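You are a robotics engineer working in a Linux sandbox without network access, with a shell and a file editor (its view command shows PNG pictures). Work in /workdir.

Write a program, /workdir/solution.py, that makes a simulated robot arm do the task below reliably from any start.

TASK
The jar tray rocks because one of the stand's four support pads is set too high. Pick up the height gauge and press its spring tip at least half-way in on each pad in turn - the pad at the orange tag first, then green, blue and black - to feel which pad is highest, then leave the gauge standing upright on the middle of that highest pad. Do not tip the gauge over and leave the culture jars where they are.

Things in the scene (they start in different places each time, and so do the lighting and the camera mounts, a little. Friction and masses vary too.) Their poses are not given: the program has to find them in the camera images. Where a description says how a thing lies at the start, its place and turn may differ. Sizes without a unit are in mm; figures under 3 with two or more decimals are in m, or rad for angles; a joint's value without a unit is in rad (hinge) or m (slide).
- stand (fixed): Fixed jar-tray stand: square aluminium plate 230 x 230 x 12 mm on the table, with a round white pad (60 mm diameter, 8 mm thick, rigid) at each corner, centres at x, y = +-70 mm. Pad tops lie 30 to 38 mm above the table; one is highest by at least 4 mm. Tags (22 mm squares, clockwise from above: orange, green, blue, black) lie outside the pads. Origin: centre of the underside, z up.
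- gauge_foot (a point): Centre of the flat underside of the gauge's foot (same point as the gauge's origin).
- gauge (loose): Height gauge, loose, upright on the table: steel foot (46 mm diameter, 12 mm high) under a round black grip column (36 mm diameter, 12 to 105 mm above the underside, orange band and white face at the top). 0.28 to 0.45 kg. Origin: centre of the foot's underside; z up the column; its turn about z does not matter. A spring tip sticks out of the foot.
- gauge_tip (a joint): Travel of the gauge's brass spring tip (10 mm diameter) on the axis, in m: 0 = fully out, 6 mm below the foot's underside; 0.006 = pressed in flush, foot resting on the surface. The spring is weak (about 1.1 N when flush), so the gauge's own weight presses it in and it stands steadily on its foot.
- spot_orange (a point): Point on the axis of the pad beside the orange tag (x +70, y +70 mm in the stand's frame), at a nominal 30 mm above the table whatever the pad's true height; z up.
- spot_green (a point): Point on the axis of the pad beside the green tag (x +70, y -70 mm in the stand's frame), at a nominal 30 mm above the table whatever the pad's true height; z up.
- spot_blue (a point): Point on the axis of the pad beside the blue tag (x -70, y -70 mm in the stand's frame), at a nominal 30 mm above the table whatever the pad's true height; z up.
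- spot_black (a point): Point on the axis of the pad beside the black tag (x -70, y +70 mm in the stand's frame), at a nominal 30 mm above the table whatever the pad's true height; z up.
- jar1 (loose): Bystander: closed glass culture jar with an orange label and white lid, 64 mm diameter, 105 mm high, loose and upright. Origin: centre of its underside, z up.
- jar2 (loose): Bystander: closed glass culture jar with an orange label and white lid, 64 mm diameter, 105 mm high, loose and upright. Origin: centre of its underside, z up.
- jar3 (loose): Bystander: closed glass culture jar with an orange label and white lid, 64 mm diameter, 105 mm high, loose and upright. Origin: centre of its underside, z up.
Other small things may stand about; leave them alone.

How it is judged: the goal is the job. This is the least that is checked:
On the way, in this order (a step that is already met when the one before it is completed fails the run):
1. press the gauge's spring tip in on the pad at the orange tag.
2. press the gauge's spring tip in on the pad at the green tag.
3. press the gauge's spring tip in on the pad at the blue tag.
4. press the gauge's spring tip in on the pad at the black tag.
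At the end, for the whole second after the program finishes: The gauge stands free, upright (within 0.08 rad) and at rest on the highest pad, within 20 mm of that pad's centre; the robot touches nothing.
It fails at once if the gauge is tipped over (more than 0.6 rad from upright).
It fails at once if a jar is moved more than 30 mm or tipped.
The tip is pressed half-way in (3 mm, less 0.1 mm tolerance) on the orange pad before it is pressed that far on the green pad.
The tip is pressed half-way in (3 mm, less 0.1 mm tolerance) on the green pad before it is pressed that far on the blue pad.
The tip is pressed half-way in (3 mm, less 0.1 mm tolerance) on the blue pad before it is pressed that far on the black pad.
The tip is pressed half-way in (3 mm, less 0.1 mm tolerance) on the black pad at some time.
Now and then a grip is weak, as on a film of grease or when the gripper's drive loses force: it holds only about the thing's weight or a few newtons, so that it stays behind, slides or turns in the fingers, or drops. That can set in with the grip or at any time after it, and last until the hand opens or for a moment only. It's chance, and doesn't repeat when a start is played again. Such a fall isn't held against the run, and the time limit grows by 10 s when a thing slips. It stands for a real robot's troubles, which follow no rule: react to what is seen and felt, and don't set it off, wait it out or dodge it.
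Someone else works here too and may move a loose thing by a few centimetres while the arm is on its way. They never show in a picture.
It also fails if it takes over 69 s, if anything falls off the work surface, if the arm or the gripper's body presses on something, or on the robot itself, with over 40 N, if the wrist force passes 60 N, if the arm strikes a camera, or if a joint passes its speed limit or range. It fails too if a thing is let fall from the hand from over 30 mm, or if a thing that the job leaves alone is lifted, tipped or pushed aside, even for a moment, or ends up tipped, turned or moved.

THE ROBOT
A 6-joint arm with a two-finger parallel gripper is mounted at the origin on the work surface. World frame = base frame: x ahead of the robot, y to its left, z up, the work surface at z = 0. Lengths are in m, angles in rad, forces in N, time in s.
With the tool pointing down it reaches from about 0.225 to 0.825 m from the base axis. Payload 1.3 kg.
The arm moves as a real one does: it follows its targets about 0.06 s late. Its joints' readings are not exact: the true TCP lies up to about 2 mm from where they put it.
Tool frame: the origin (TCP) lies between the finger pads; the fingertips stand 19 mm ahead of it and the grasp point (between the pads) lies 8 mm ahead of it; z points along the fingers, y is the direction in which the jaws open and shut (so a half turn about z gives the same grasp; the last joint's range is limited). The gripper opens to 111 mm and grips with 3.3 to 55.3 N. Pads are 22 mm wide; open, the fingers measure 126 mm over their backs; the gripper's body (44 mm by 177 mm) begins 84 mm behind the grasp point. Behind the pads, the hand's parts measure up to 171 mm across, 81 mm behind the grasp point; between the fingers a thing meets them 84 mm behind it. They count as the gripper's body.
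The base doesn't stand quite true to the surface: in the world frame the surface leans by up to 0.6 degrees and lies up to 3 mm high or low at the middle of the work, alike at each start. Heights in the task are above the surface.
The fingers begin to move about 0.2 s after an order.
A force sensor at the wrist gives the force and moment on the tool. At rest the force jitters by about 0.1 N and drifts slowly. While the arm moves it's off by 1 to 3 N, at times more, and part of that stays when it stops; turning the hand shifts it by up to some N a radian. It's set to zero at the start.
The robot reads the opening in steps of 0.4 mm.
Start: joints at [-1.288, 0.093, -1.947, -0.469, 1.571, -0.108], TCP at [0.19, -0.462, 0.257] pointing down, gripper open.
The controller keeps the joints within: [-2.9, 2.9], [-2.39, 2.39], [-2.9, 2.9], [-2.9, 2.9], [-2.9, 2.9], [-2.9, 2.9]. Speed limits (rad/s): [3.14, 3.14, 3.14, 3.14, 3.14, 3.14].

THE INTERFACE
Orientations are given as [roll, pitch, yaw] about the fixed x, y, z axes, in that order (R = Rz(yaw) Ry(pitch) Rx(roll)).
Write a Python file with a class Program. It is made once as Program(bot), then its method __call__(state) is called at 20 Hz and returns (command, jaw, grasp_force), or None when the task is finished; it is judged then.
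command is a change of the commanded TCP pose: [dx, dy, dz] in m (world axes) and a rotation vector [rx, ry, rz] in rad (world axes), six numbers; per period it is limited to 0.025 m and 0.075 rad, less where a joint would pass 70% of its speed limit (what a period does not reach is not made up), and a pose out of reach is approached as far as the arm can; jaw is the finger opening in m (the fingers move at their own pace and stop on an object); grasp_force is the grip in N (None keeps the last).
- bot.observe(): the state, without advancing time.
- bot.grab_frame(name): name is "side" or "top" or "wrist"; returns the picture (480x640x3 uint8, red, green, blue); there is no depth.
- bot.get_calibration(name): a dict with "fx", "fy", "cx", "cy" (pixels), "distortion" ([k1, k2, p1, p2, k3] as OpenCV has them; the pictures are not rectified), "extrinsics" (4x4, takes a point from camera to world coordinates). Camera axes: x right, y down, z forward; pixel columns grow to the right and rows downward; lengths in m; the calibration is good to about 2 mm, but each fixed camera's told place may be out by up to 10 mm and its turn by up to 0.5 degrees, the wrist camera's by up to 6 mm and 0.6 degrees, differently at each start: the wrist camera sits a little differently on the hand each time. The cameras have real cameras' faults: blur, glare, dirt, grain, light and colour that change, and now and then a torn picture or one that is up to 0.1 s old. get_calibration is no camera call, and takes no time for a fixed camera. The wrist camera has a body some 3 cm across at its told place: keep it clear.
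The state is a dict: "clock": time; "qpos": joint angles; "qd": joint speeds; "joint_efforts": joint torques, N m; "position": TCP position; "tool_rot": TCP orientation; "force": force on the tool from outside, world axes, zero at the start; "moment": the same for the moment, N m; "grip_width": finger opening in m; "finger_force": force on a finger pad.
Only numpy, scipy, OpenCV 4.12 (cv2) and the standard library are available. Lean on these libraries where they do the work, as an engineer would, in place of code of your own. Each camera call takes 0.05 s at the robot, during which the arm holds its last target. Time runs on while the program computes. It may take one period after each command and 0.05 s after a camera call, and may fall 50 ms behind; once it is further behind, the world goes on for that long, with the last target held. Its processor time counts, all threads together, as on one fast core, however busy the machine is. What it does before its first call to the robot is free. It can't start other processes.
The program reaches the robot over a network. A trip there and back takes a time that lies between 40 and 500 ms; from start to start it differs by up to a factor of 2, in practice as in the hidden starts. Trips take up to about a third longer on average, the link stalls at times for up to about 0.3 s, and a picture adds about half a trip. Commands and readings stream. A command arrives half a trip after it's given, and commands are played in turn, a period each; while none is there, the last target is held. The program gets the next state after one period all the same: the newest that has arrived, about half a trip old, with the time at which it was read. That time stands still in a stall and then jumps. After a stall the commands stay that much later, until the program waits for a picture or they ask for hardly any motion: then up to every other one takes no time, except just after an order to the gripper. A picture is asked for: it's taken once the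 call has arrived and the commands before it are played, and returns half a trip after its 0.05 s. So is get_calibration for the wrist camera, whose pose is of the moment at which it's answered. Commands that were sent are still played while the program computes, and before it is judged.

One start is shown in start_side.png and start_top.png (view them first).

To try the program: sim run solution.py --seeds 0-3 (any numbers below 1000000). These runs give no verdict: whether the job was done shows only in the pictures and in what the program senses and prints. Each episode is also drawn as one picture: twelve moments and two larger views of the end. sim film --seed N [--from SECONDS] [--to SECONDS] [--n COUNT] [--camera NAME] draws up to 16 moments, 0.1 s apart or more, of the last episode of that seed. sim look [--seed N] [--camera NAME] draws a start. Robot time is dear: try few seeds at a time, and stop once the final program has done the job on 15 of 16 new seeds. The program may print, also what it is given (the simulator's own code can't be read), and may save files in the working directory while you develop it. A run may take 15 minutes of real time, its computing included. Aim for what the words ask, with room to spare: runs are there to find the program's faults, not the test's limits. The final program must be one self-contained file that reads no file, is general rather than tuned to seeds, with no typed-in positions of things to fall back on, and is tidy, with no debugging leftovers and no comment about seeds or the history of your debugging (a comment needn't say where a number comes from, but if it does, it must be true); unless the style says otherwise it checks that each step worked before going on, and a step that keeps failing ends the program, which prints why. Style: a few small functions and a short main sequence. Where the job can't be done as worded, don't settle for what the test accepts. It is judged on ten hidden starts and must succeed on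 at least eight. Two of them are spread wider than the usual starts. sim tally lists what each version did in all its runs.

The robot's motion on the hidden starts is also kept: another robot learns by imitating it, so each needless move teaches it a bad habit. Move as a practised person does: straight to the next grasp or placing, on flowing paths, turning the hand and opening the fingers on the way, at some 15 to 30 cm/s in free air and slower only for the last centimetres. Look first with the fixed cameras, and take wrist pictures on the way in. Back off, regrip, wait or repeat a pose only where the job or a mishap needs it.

View /workdir/start_side.png

View /workdir/start_top.png

```bash
cd /workdir; ls -la; sim --help; sim run --help; sim look --help; sim film --help; nproc; python3 -V
```

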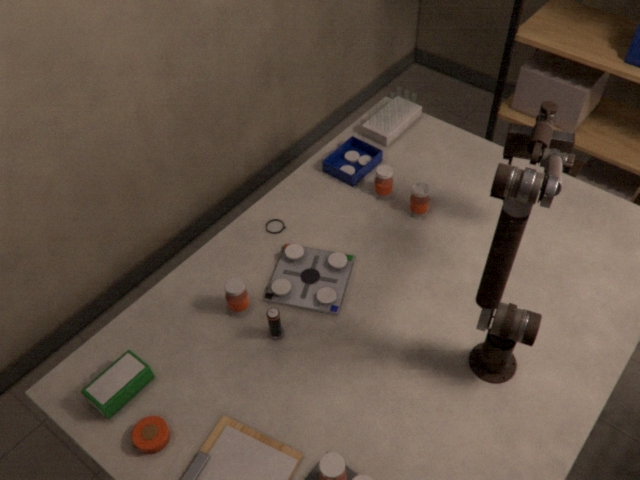

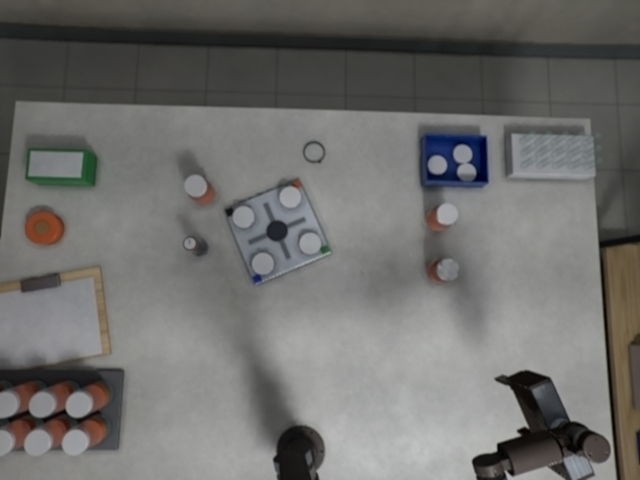

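```text
total 736
drwxr-xr-x  3 agent agent   4096 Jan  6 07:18 .
drwxr-xr-x 23 root  root    4096 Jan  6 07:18 ..
drwxr-xr-x  2 agent agent   4096 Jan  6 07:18 pics
-rw-r--r--  1 agent agent 418962 Jan  1  1970 start_side.png
-rw-r--r--  1 agent agent 316518 Jan  1  1970 start_top.png
usage: sim [-h] {run,look,film,tally} ...

positional arguments:
  {run,look,film,tally}

options:
  -h, --help            show this help message and exit
usage: sim run [-h] [--seeds SEEDS] [--film] program

positional arguments:
  program

options:
  -h, --help     show this help message and exit
  --seeds SEEDS
  --film
usage: sim look [-h] [--seed SEED] [--camera CAMERA]

options:
  -h, --help       show this help message and exit
  --seed SEED
  --camera CAMERA
usage: sim film [-h] [--seed SEED] [--from START] [--to STOP] [--n N]
                [--camera CAMERA]

options:
  -h, --help       show this help message and exit
  --seed SEED
  --from START
  --to STOP
  --n N
  --camera CAMERA
4
Python 3.13.15
```

```bash
cd /workdir; cat > probe.py <<'E'
import numpy as np, cv2, pickle, os, time
class Program:
    def __init__(s,bot):
        s.bot=bot; s.n=0
        st=bot.observe(); print(st)
        d={}
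        for c in ('top','side','wrist'):
            d[c]=(bot.grab_frame(c),bot.get_calibration(c)); print(c,d[c][1], bot.observe()['clock'])
        d['st']=st
        os.makedirs('data',exist_ok=True)
        k=len(os.listdir('data'))
        pickle.dump(d,open(f'data/s{k}.pkl','wb'))
    def __call__(s,st):
        s.n+=1
        if s.n>3: return None
        return np.zeros(6),0.11,None
E
sim run probe.py --seeds 0; ls pics data; for i in 1 2 3 4 5; do sim look --seed $i --camera top; done
```

```text
seed 0: ran (1.89 s)
  peaks (forces smoothed over 0.04 s; joint_speed as a share of its limit): {'wrist_N': 1.9, 'joint_speed': 0.02}
  printed:
    {'clock': 0.0, 'qpos': array([-1.28529435,  0.10394427, -1.95382455, -0.45950208,  1.57581281,
           -0.10760883]), 'qd': array([ 0.00516551, -0.03991919,  0.04956327, -0.06295218, -0.0056681 ,
           -0.00030651]), 'joint_efforts': array([-2.42121206e-02, -1.05766359e+01,  8.06258329e+00, -1.85489591e+00,
           -9.09764961e-03,  1.33461582e-02]), 'position': array([ 0.19142042, -0.45783471,  0.24745904]), 'tool_rot': array([-3.13365417,  0.02677271, -1.17764815]), 'force': array([0., 0., 0.]), 'moment': array([-8.17357953e-05, -1.15004875e-03,  6.95676450e-04]), 'finger_force': 0.0, 'grip_width': 0.111168}
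    top {'fx': 422.91999999999996, 'fy': 422.91999999999996, 'cx': 319.5, 'cy': 239.5, 'distortion': array([-0.05,  0.06,  0.  ,  0.  ,  0.  ]), 'extrinsics': array([[-0.01018971, -0.98962838,  0.14328938,  0.39176391],
           [-0.99993806,  0.00944286, -0.00589129, -0.02833848],
           [ 0.00447712, -0.14334053, -0.9896633 ,  1.18274321],
           [ 0.        ,  0.        ,  0.        ,  1.        ]])} 0.1
    side {'fx': 605.0666666666666, 'fy': 605.0666666666666, 'cx': 336.3, 'cy': 253.76666666666665, 'distortion': array([-0.0024,  0.    ,  0.    ,  0.    ,  0.    ]), 'extrinsics': array([[-0.77688529, -0.47962284,  0.40793525, -0.2028147 ],
           [-0.62956845,  0.58180134, -0.51492793,  0.91812938],
           [ 0.00963392, -0.6568631 , -0.75394831,  1.42883976],
           [ 0.        ,  0.        ,  0.        ,  1.        ]])} 0.2083
    wrist {'fx': 489.59, 'fy': 489.59, 'cx': 316.41, 'cy': 217.19, 'distortion': array([0., 0., 0., 0., 0.]), 'extrinsics': array([[-0.92336065, -0.37283569, -0.09164426,  0.20207186],
           [-0.38382249,  0.89066423,  0.24371607, -0.52719272],
           [-0.00924179,  0.26021295, -0.96550702,  0.38960533],
           [ 0.        ,  0.        ,  0.        ,  1.        ]])} 0.4
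seed 0 drawn, picture: /workdir/pics/film_1_0.png
1 run
data:
s0.pkl

pics:
film_1_0.png
picture: /workdir/pics/look_1.png
picture: /workdir/pics/look_2.png
picture: /workdir/pics/look_3.png
picture: /workdir/pics/look_4.png
picture: /workdir/pics/look_5.png
```

```bash
cd /workdir; for i in 6 7 8 9; do sim look --seed $i --camera top; done; python3 -c "
import cv2,numpy as np,pickle
ims=[cv2.imread(f'pics/look_{i}.png') for i in range(1,10)]
print(ims[0].shape)
cv2.imwrite('m.png',np.vstack([np.hstack(ims[i:i+3]) for i in (0,3,6)]))
d=pickle.load(open('data/s0.pkl','rb'))
cv2.imwrite('m2.png',np.hstack([d[c][0][...,::-1] for c in ('top','side','wrist')]))
"
```

View /workdir/m.png

View /workdir/m2.png

View /workdir/pics/film_1_0.png

```text
picture: /workdir/pics/look_6.png
picture: /workdir/pics/look_7.png
picture: /workdir/pics/look_8.png
picture: /workdir/pics/look_9.png
(480, 640, 3)
```

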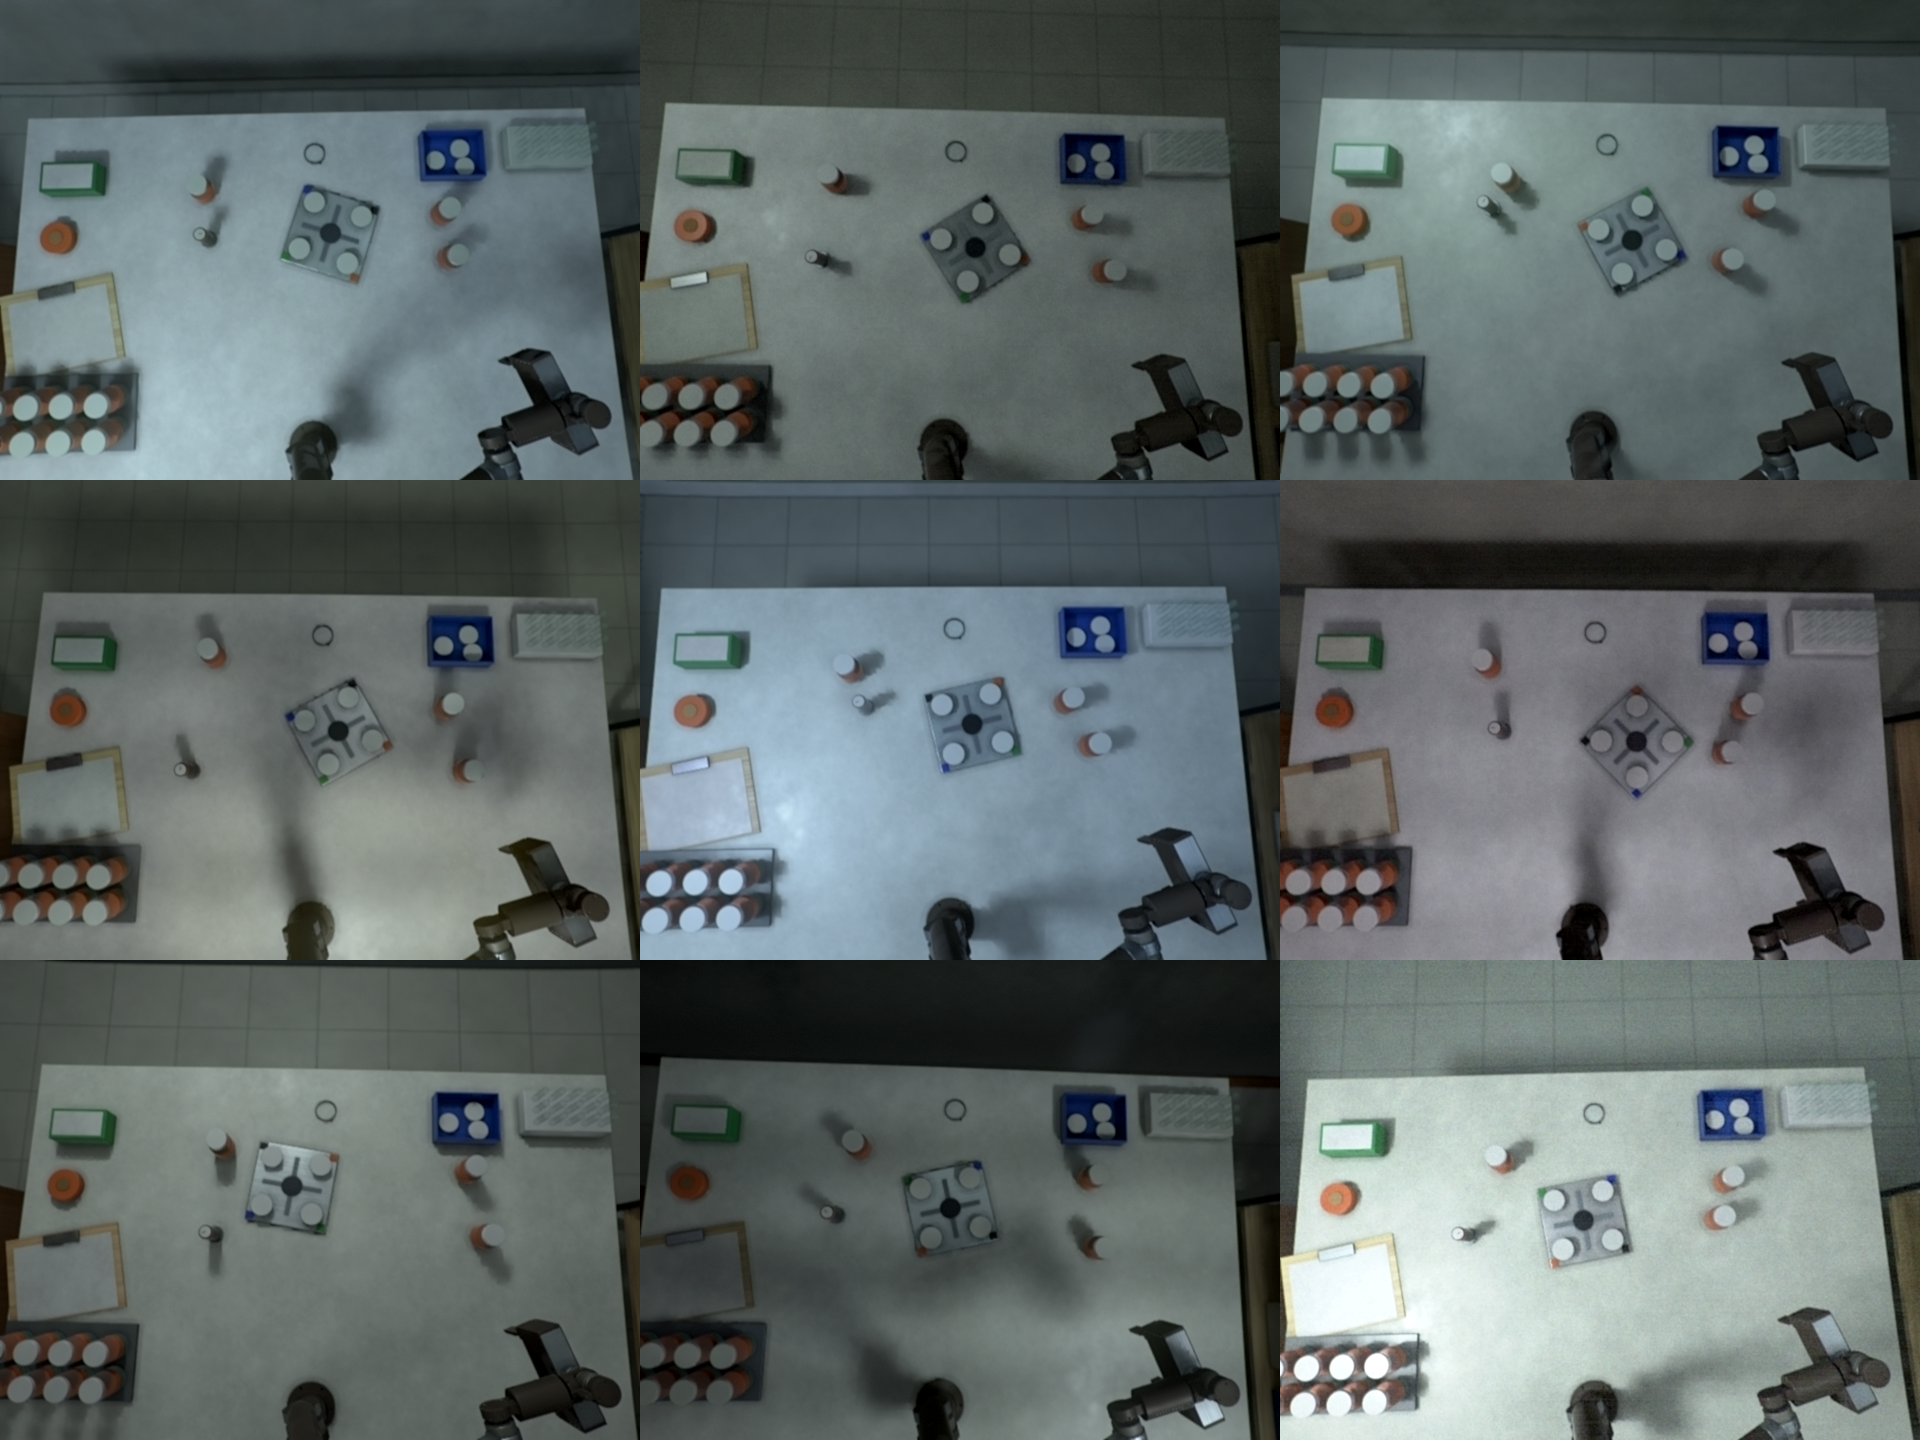

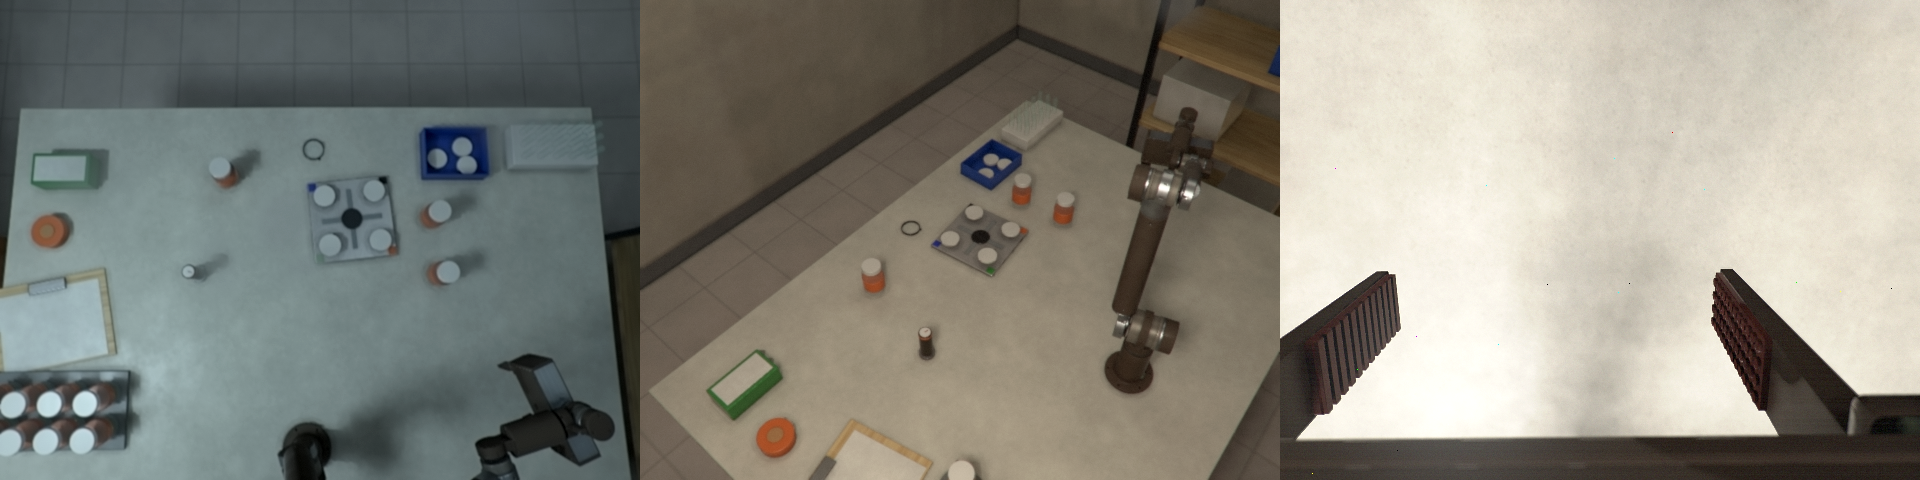

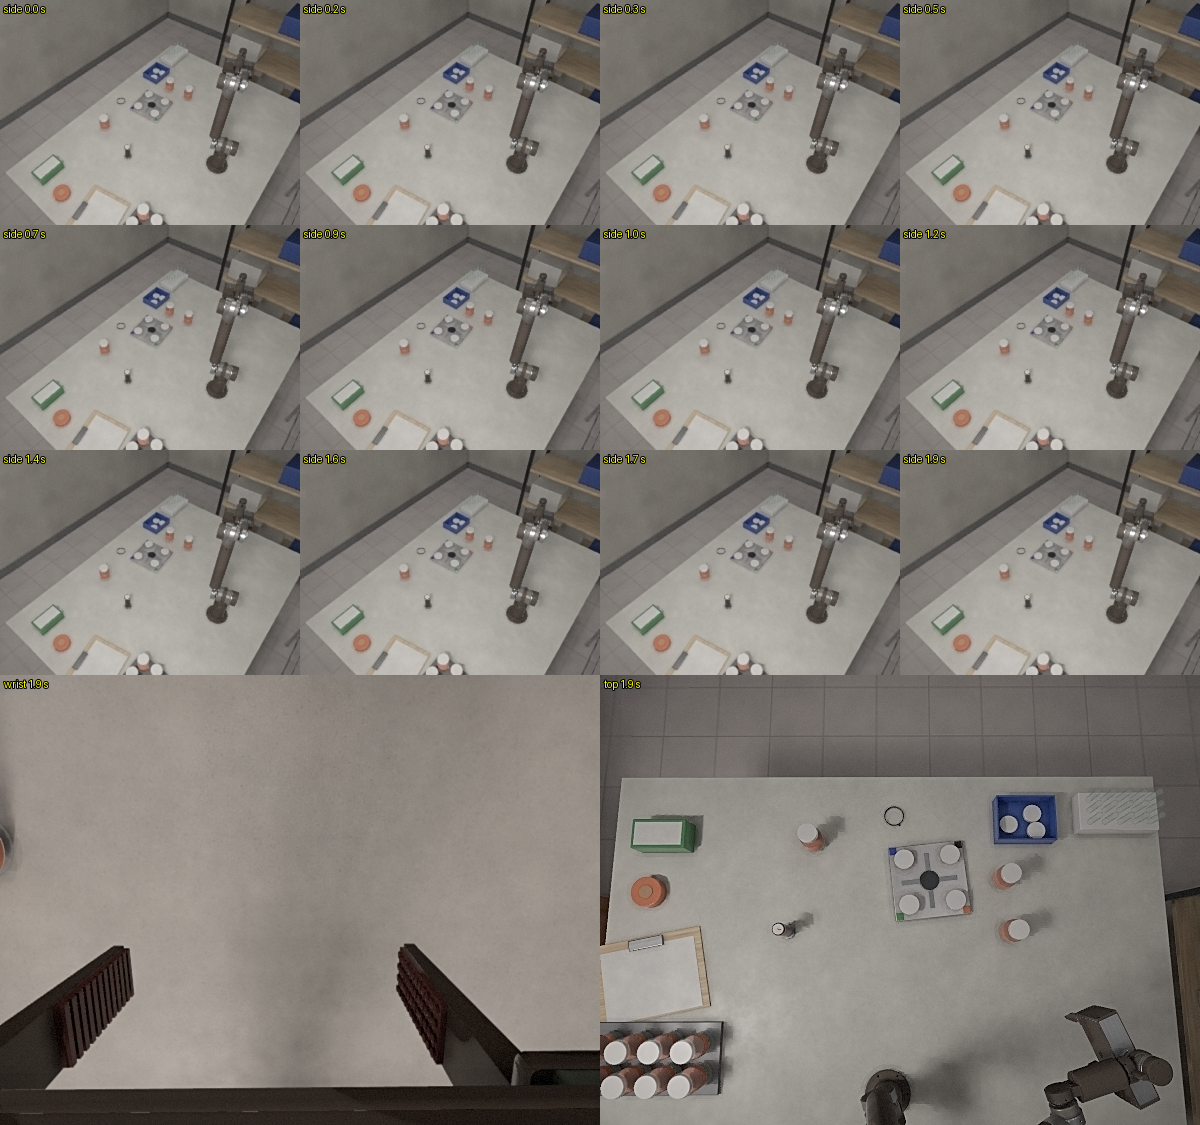

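```bash
cd /workdir; cat > probe.py <<'E'
import numpy as np, cv2, pickle, os, time
class Program:
    def __init__(s,bot):
        s.bot=bot; s.n=0
        st=bot.observe(); print(st['position'],st['tool_rot'])
        d={}
        for c in ('top','side','wrist'):
            d[c]=(bot.grab_frame(c),bot.get_calibration(c)); print(c, bot.observe()['clock'],end=' ')
        d['st']=bot.observe()
        print(d['st']['position'],d['st']['tool_rot'])
        k=len(os.listdir('data'))
        pickle.dump(d,open(f'data/s{k}_{int(time.time()*1000)%100000}.pkl','wb'))
    def __call__(s,st):
        return None
E
sim run probe.py --seeds 1-15 | grep -v -e picture -e peaks -e printed; ls data
```

```text
seed 1: ran (1.7 s)
    [ 0.19142103 -0.45783406  0.24745775] [-3.13365368  0.02677452 -1.17765044]
    top 0.0917 side 0.2167 wrist 0.375 [ 0.19156216 -0.45696345  0.24614721] [-3.13261582  0.03057123 -1.17712215]
seed 2: ran (1.72 s)
    [ 0.19142162 -0.45783385  0.24745794] [-3.13365518  0.0267751  -1.17764968]
    top 0.1 side 0.2167 wrist 0.3917 [ 0.19154478 -0.45690936  0.24604525] [-3.13246364  0.030852   -1.17717965]
seed 3: ran (1.68 s)
    [ 0.19142153 -0.45783345  0.24745746] [-3.13365165  0.0267757  -1.17764918]
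    top 0.1 side 0.2083 wrist 0.3667 [ 0.19159239 -0.45709087  0.24637255] [-3.13276084  0.02990909 -1.17710716]
seed 4: ran (1.74 s)
    [ 0.19142116 -0.45783372  0.24745761] [-3.13365318  0.02677625 -1.17764928]
    top 0.1 side 0.2333 wrist 0.4167 [ 0.19161365 -0.45730382  0.24671443] [-3.13285409  0.02889576 -1.17720146]
seed 5: ran (1.74 s)
    [ 0.19142149 -0.45783411  0.24745867] [-3.13365334  0.02677187 -1.17764723]
    top 0.1 side 0.2333 wrist 0.4167 [ 0.19161436 -0.45730291  0.24671505] [-3.13285383  0.0288954  -1.17719902]
seed 6: ran (1.68 s)
    [ 0.19141991 -0.45783433  0.24745852] [-3.13365581  0.02677351 -1.17765284]
    top 0.1 side 0.2 wrist 0.3667 [ 0.19159195 -0.45708998  0.24637176] [-3.13276158  0.0299121  -1.17710508]
seed 7: ran (1.68 s)
    [ 0.1914207  -0.45783448  0.24745784] [-3.13365346  0.02677323 -1.17764932]
    top 0.0917 side 0.2083 wrist 0.3667 [ 0.1915919  -0.45709097  0.24637207] [-3.13276377  0.02991062 -1.17710613]
seed 8: ran (1.69 s)
    [ 0.19142094 -0.45783268  0.24745678] [-3.13365208  0.02677797 -1.17765166]
    top 0.1 side 0.2167 wrist 0.375 [ 0.19156265 -0.45696342  0.24614725] [-3.1326143   0.03057229 -1.17712196]
seed 9: ran (1.74 s)
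    [ 0.19142146 -0.45783382  0.24745919] [-3.13365565  0.0267742  -1.17764886]
    top 0.1 side 0.2333 wrist 0.4167 [ 0.19161401 -0.45730397  0.24671402] [-3.13285117  0.02889609 -1.17720261]
seed 10: ran (1.69 s)
    [ 0.19142107 -0.4578337   0.24745677] [-3.13365258  0.02677785 -1.17764856]
    top 0.0917 side 0.2167 wrist 0.375 [ 0.19156167 -0.45696398  0.24614709] [-3.13261545  0.03057123 -1.17712197]
seed 11: ran (1.68 s)
    [ 0.1914219  -0.45783352  0.24745752] [-3.13365311  0.0267734  -1.17764993]
    top 0.1 side 0.2 wrist 0.3667 [ 0.19159287 -0.45709067  0.24637141] [-3.13276126  0.02991195 -1.17710492]
seed 12: ran (1.68 s)
    [ 0.19142166 -0.45783348  0.24745735] [-3.1336527   0.02677558 -1.17764884]
    top 0.0833 side 0.2083 wrist 0.3667 [ 0.19159212 -0.4570906   0.24637243] [-3.13276318  0.0299103  -1.17710436]
seed 13: ran (1.72 s)
    [ 0.19142127 -0.45783384  0.24745825] [-3.13365356  0.02677477 -1.17764847]
    top 0.1 side 0.225 wrist 0.4 [ 0.1915551  -0.45698733  0.24617627] [-3.13252022  0.03047002 -1.17720226]
seed 14: ran (1.68 s)
    [ 0.19142071 -0.45783284  0.247456  ] [-3.13364919  0.02677857 -1.17765163]
    top 0.1 side 0.2083 wrist 0.3667 [ 0.19159177 -0.45709017  0.24637211] [-3.1327635   0.0299119  -1.17710435]
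seed 15: ran (1.68 s)
    [ 0.19142002 -0.4578337   0.24745731] [-3.13365384  0.0267767  -1.17765174]
    top 0.1 side 0.2083 wrist 0.3667 [ 0.19159231 -0.45709149  0.24637214] [-3.13276192  0.02990934 -1.17710529]
15 run
s0.pkl
s10_3384.pkl
s11_4474.pkl
s12_4573.pkl
s13_12261.pkl
s14_14084.pkl
s15_15015.pkl
s1_79385.pkl
s2_79846.pkl
s3_80371.pkl
s4_81043.pkl
s5_90443.pkl
s6_92352.pkl
s7_92740.pkl
s8_93428.pkl
s9_1739.pkl
```

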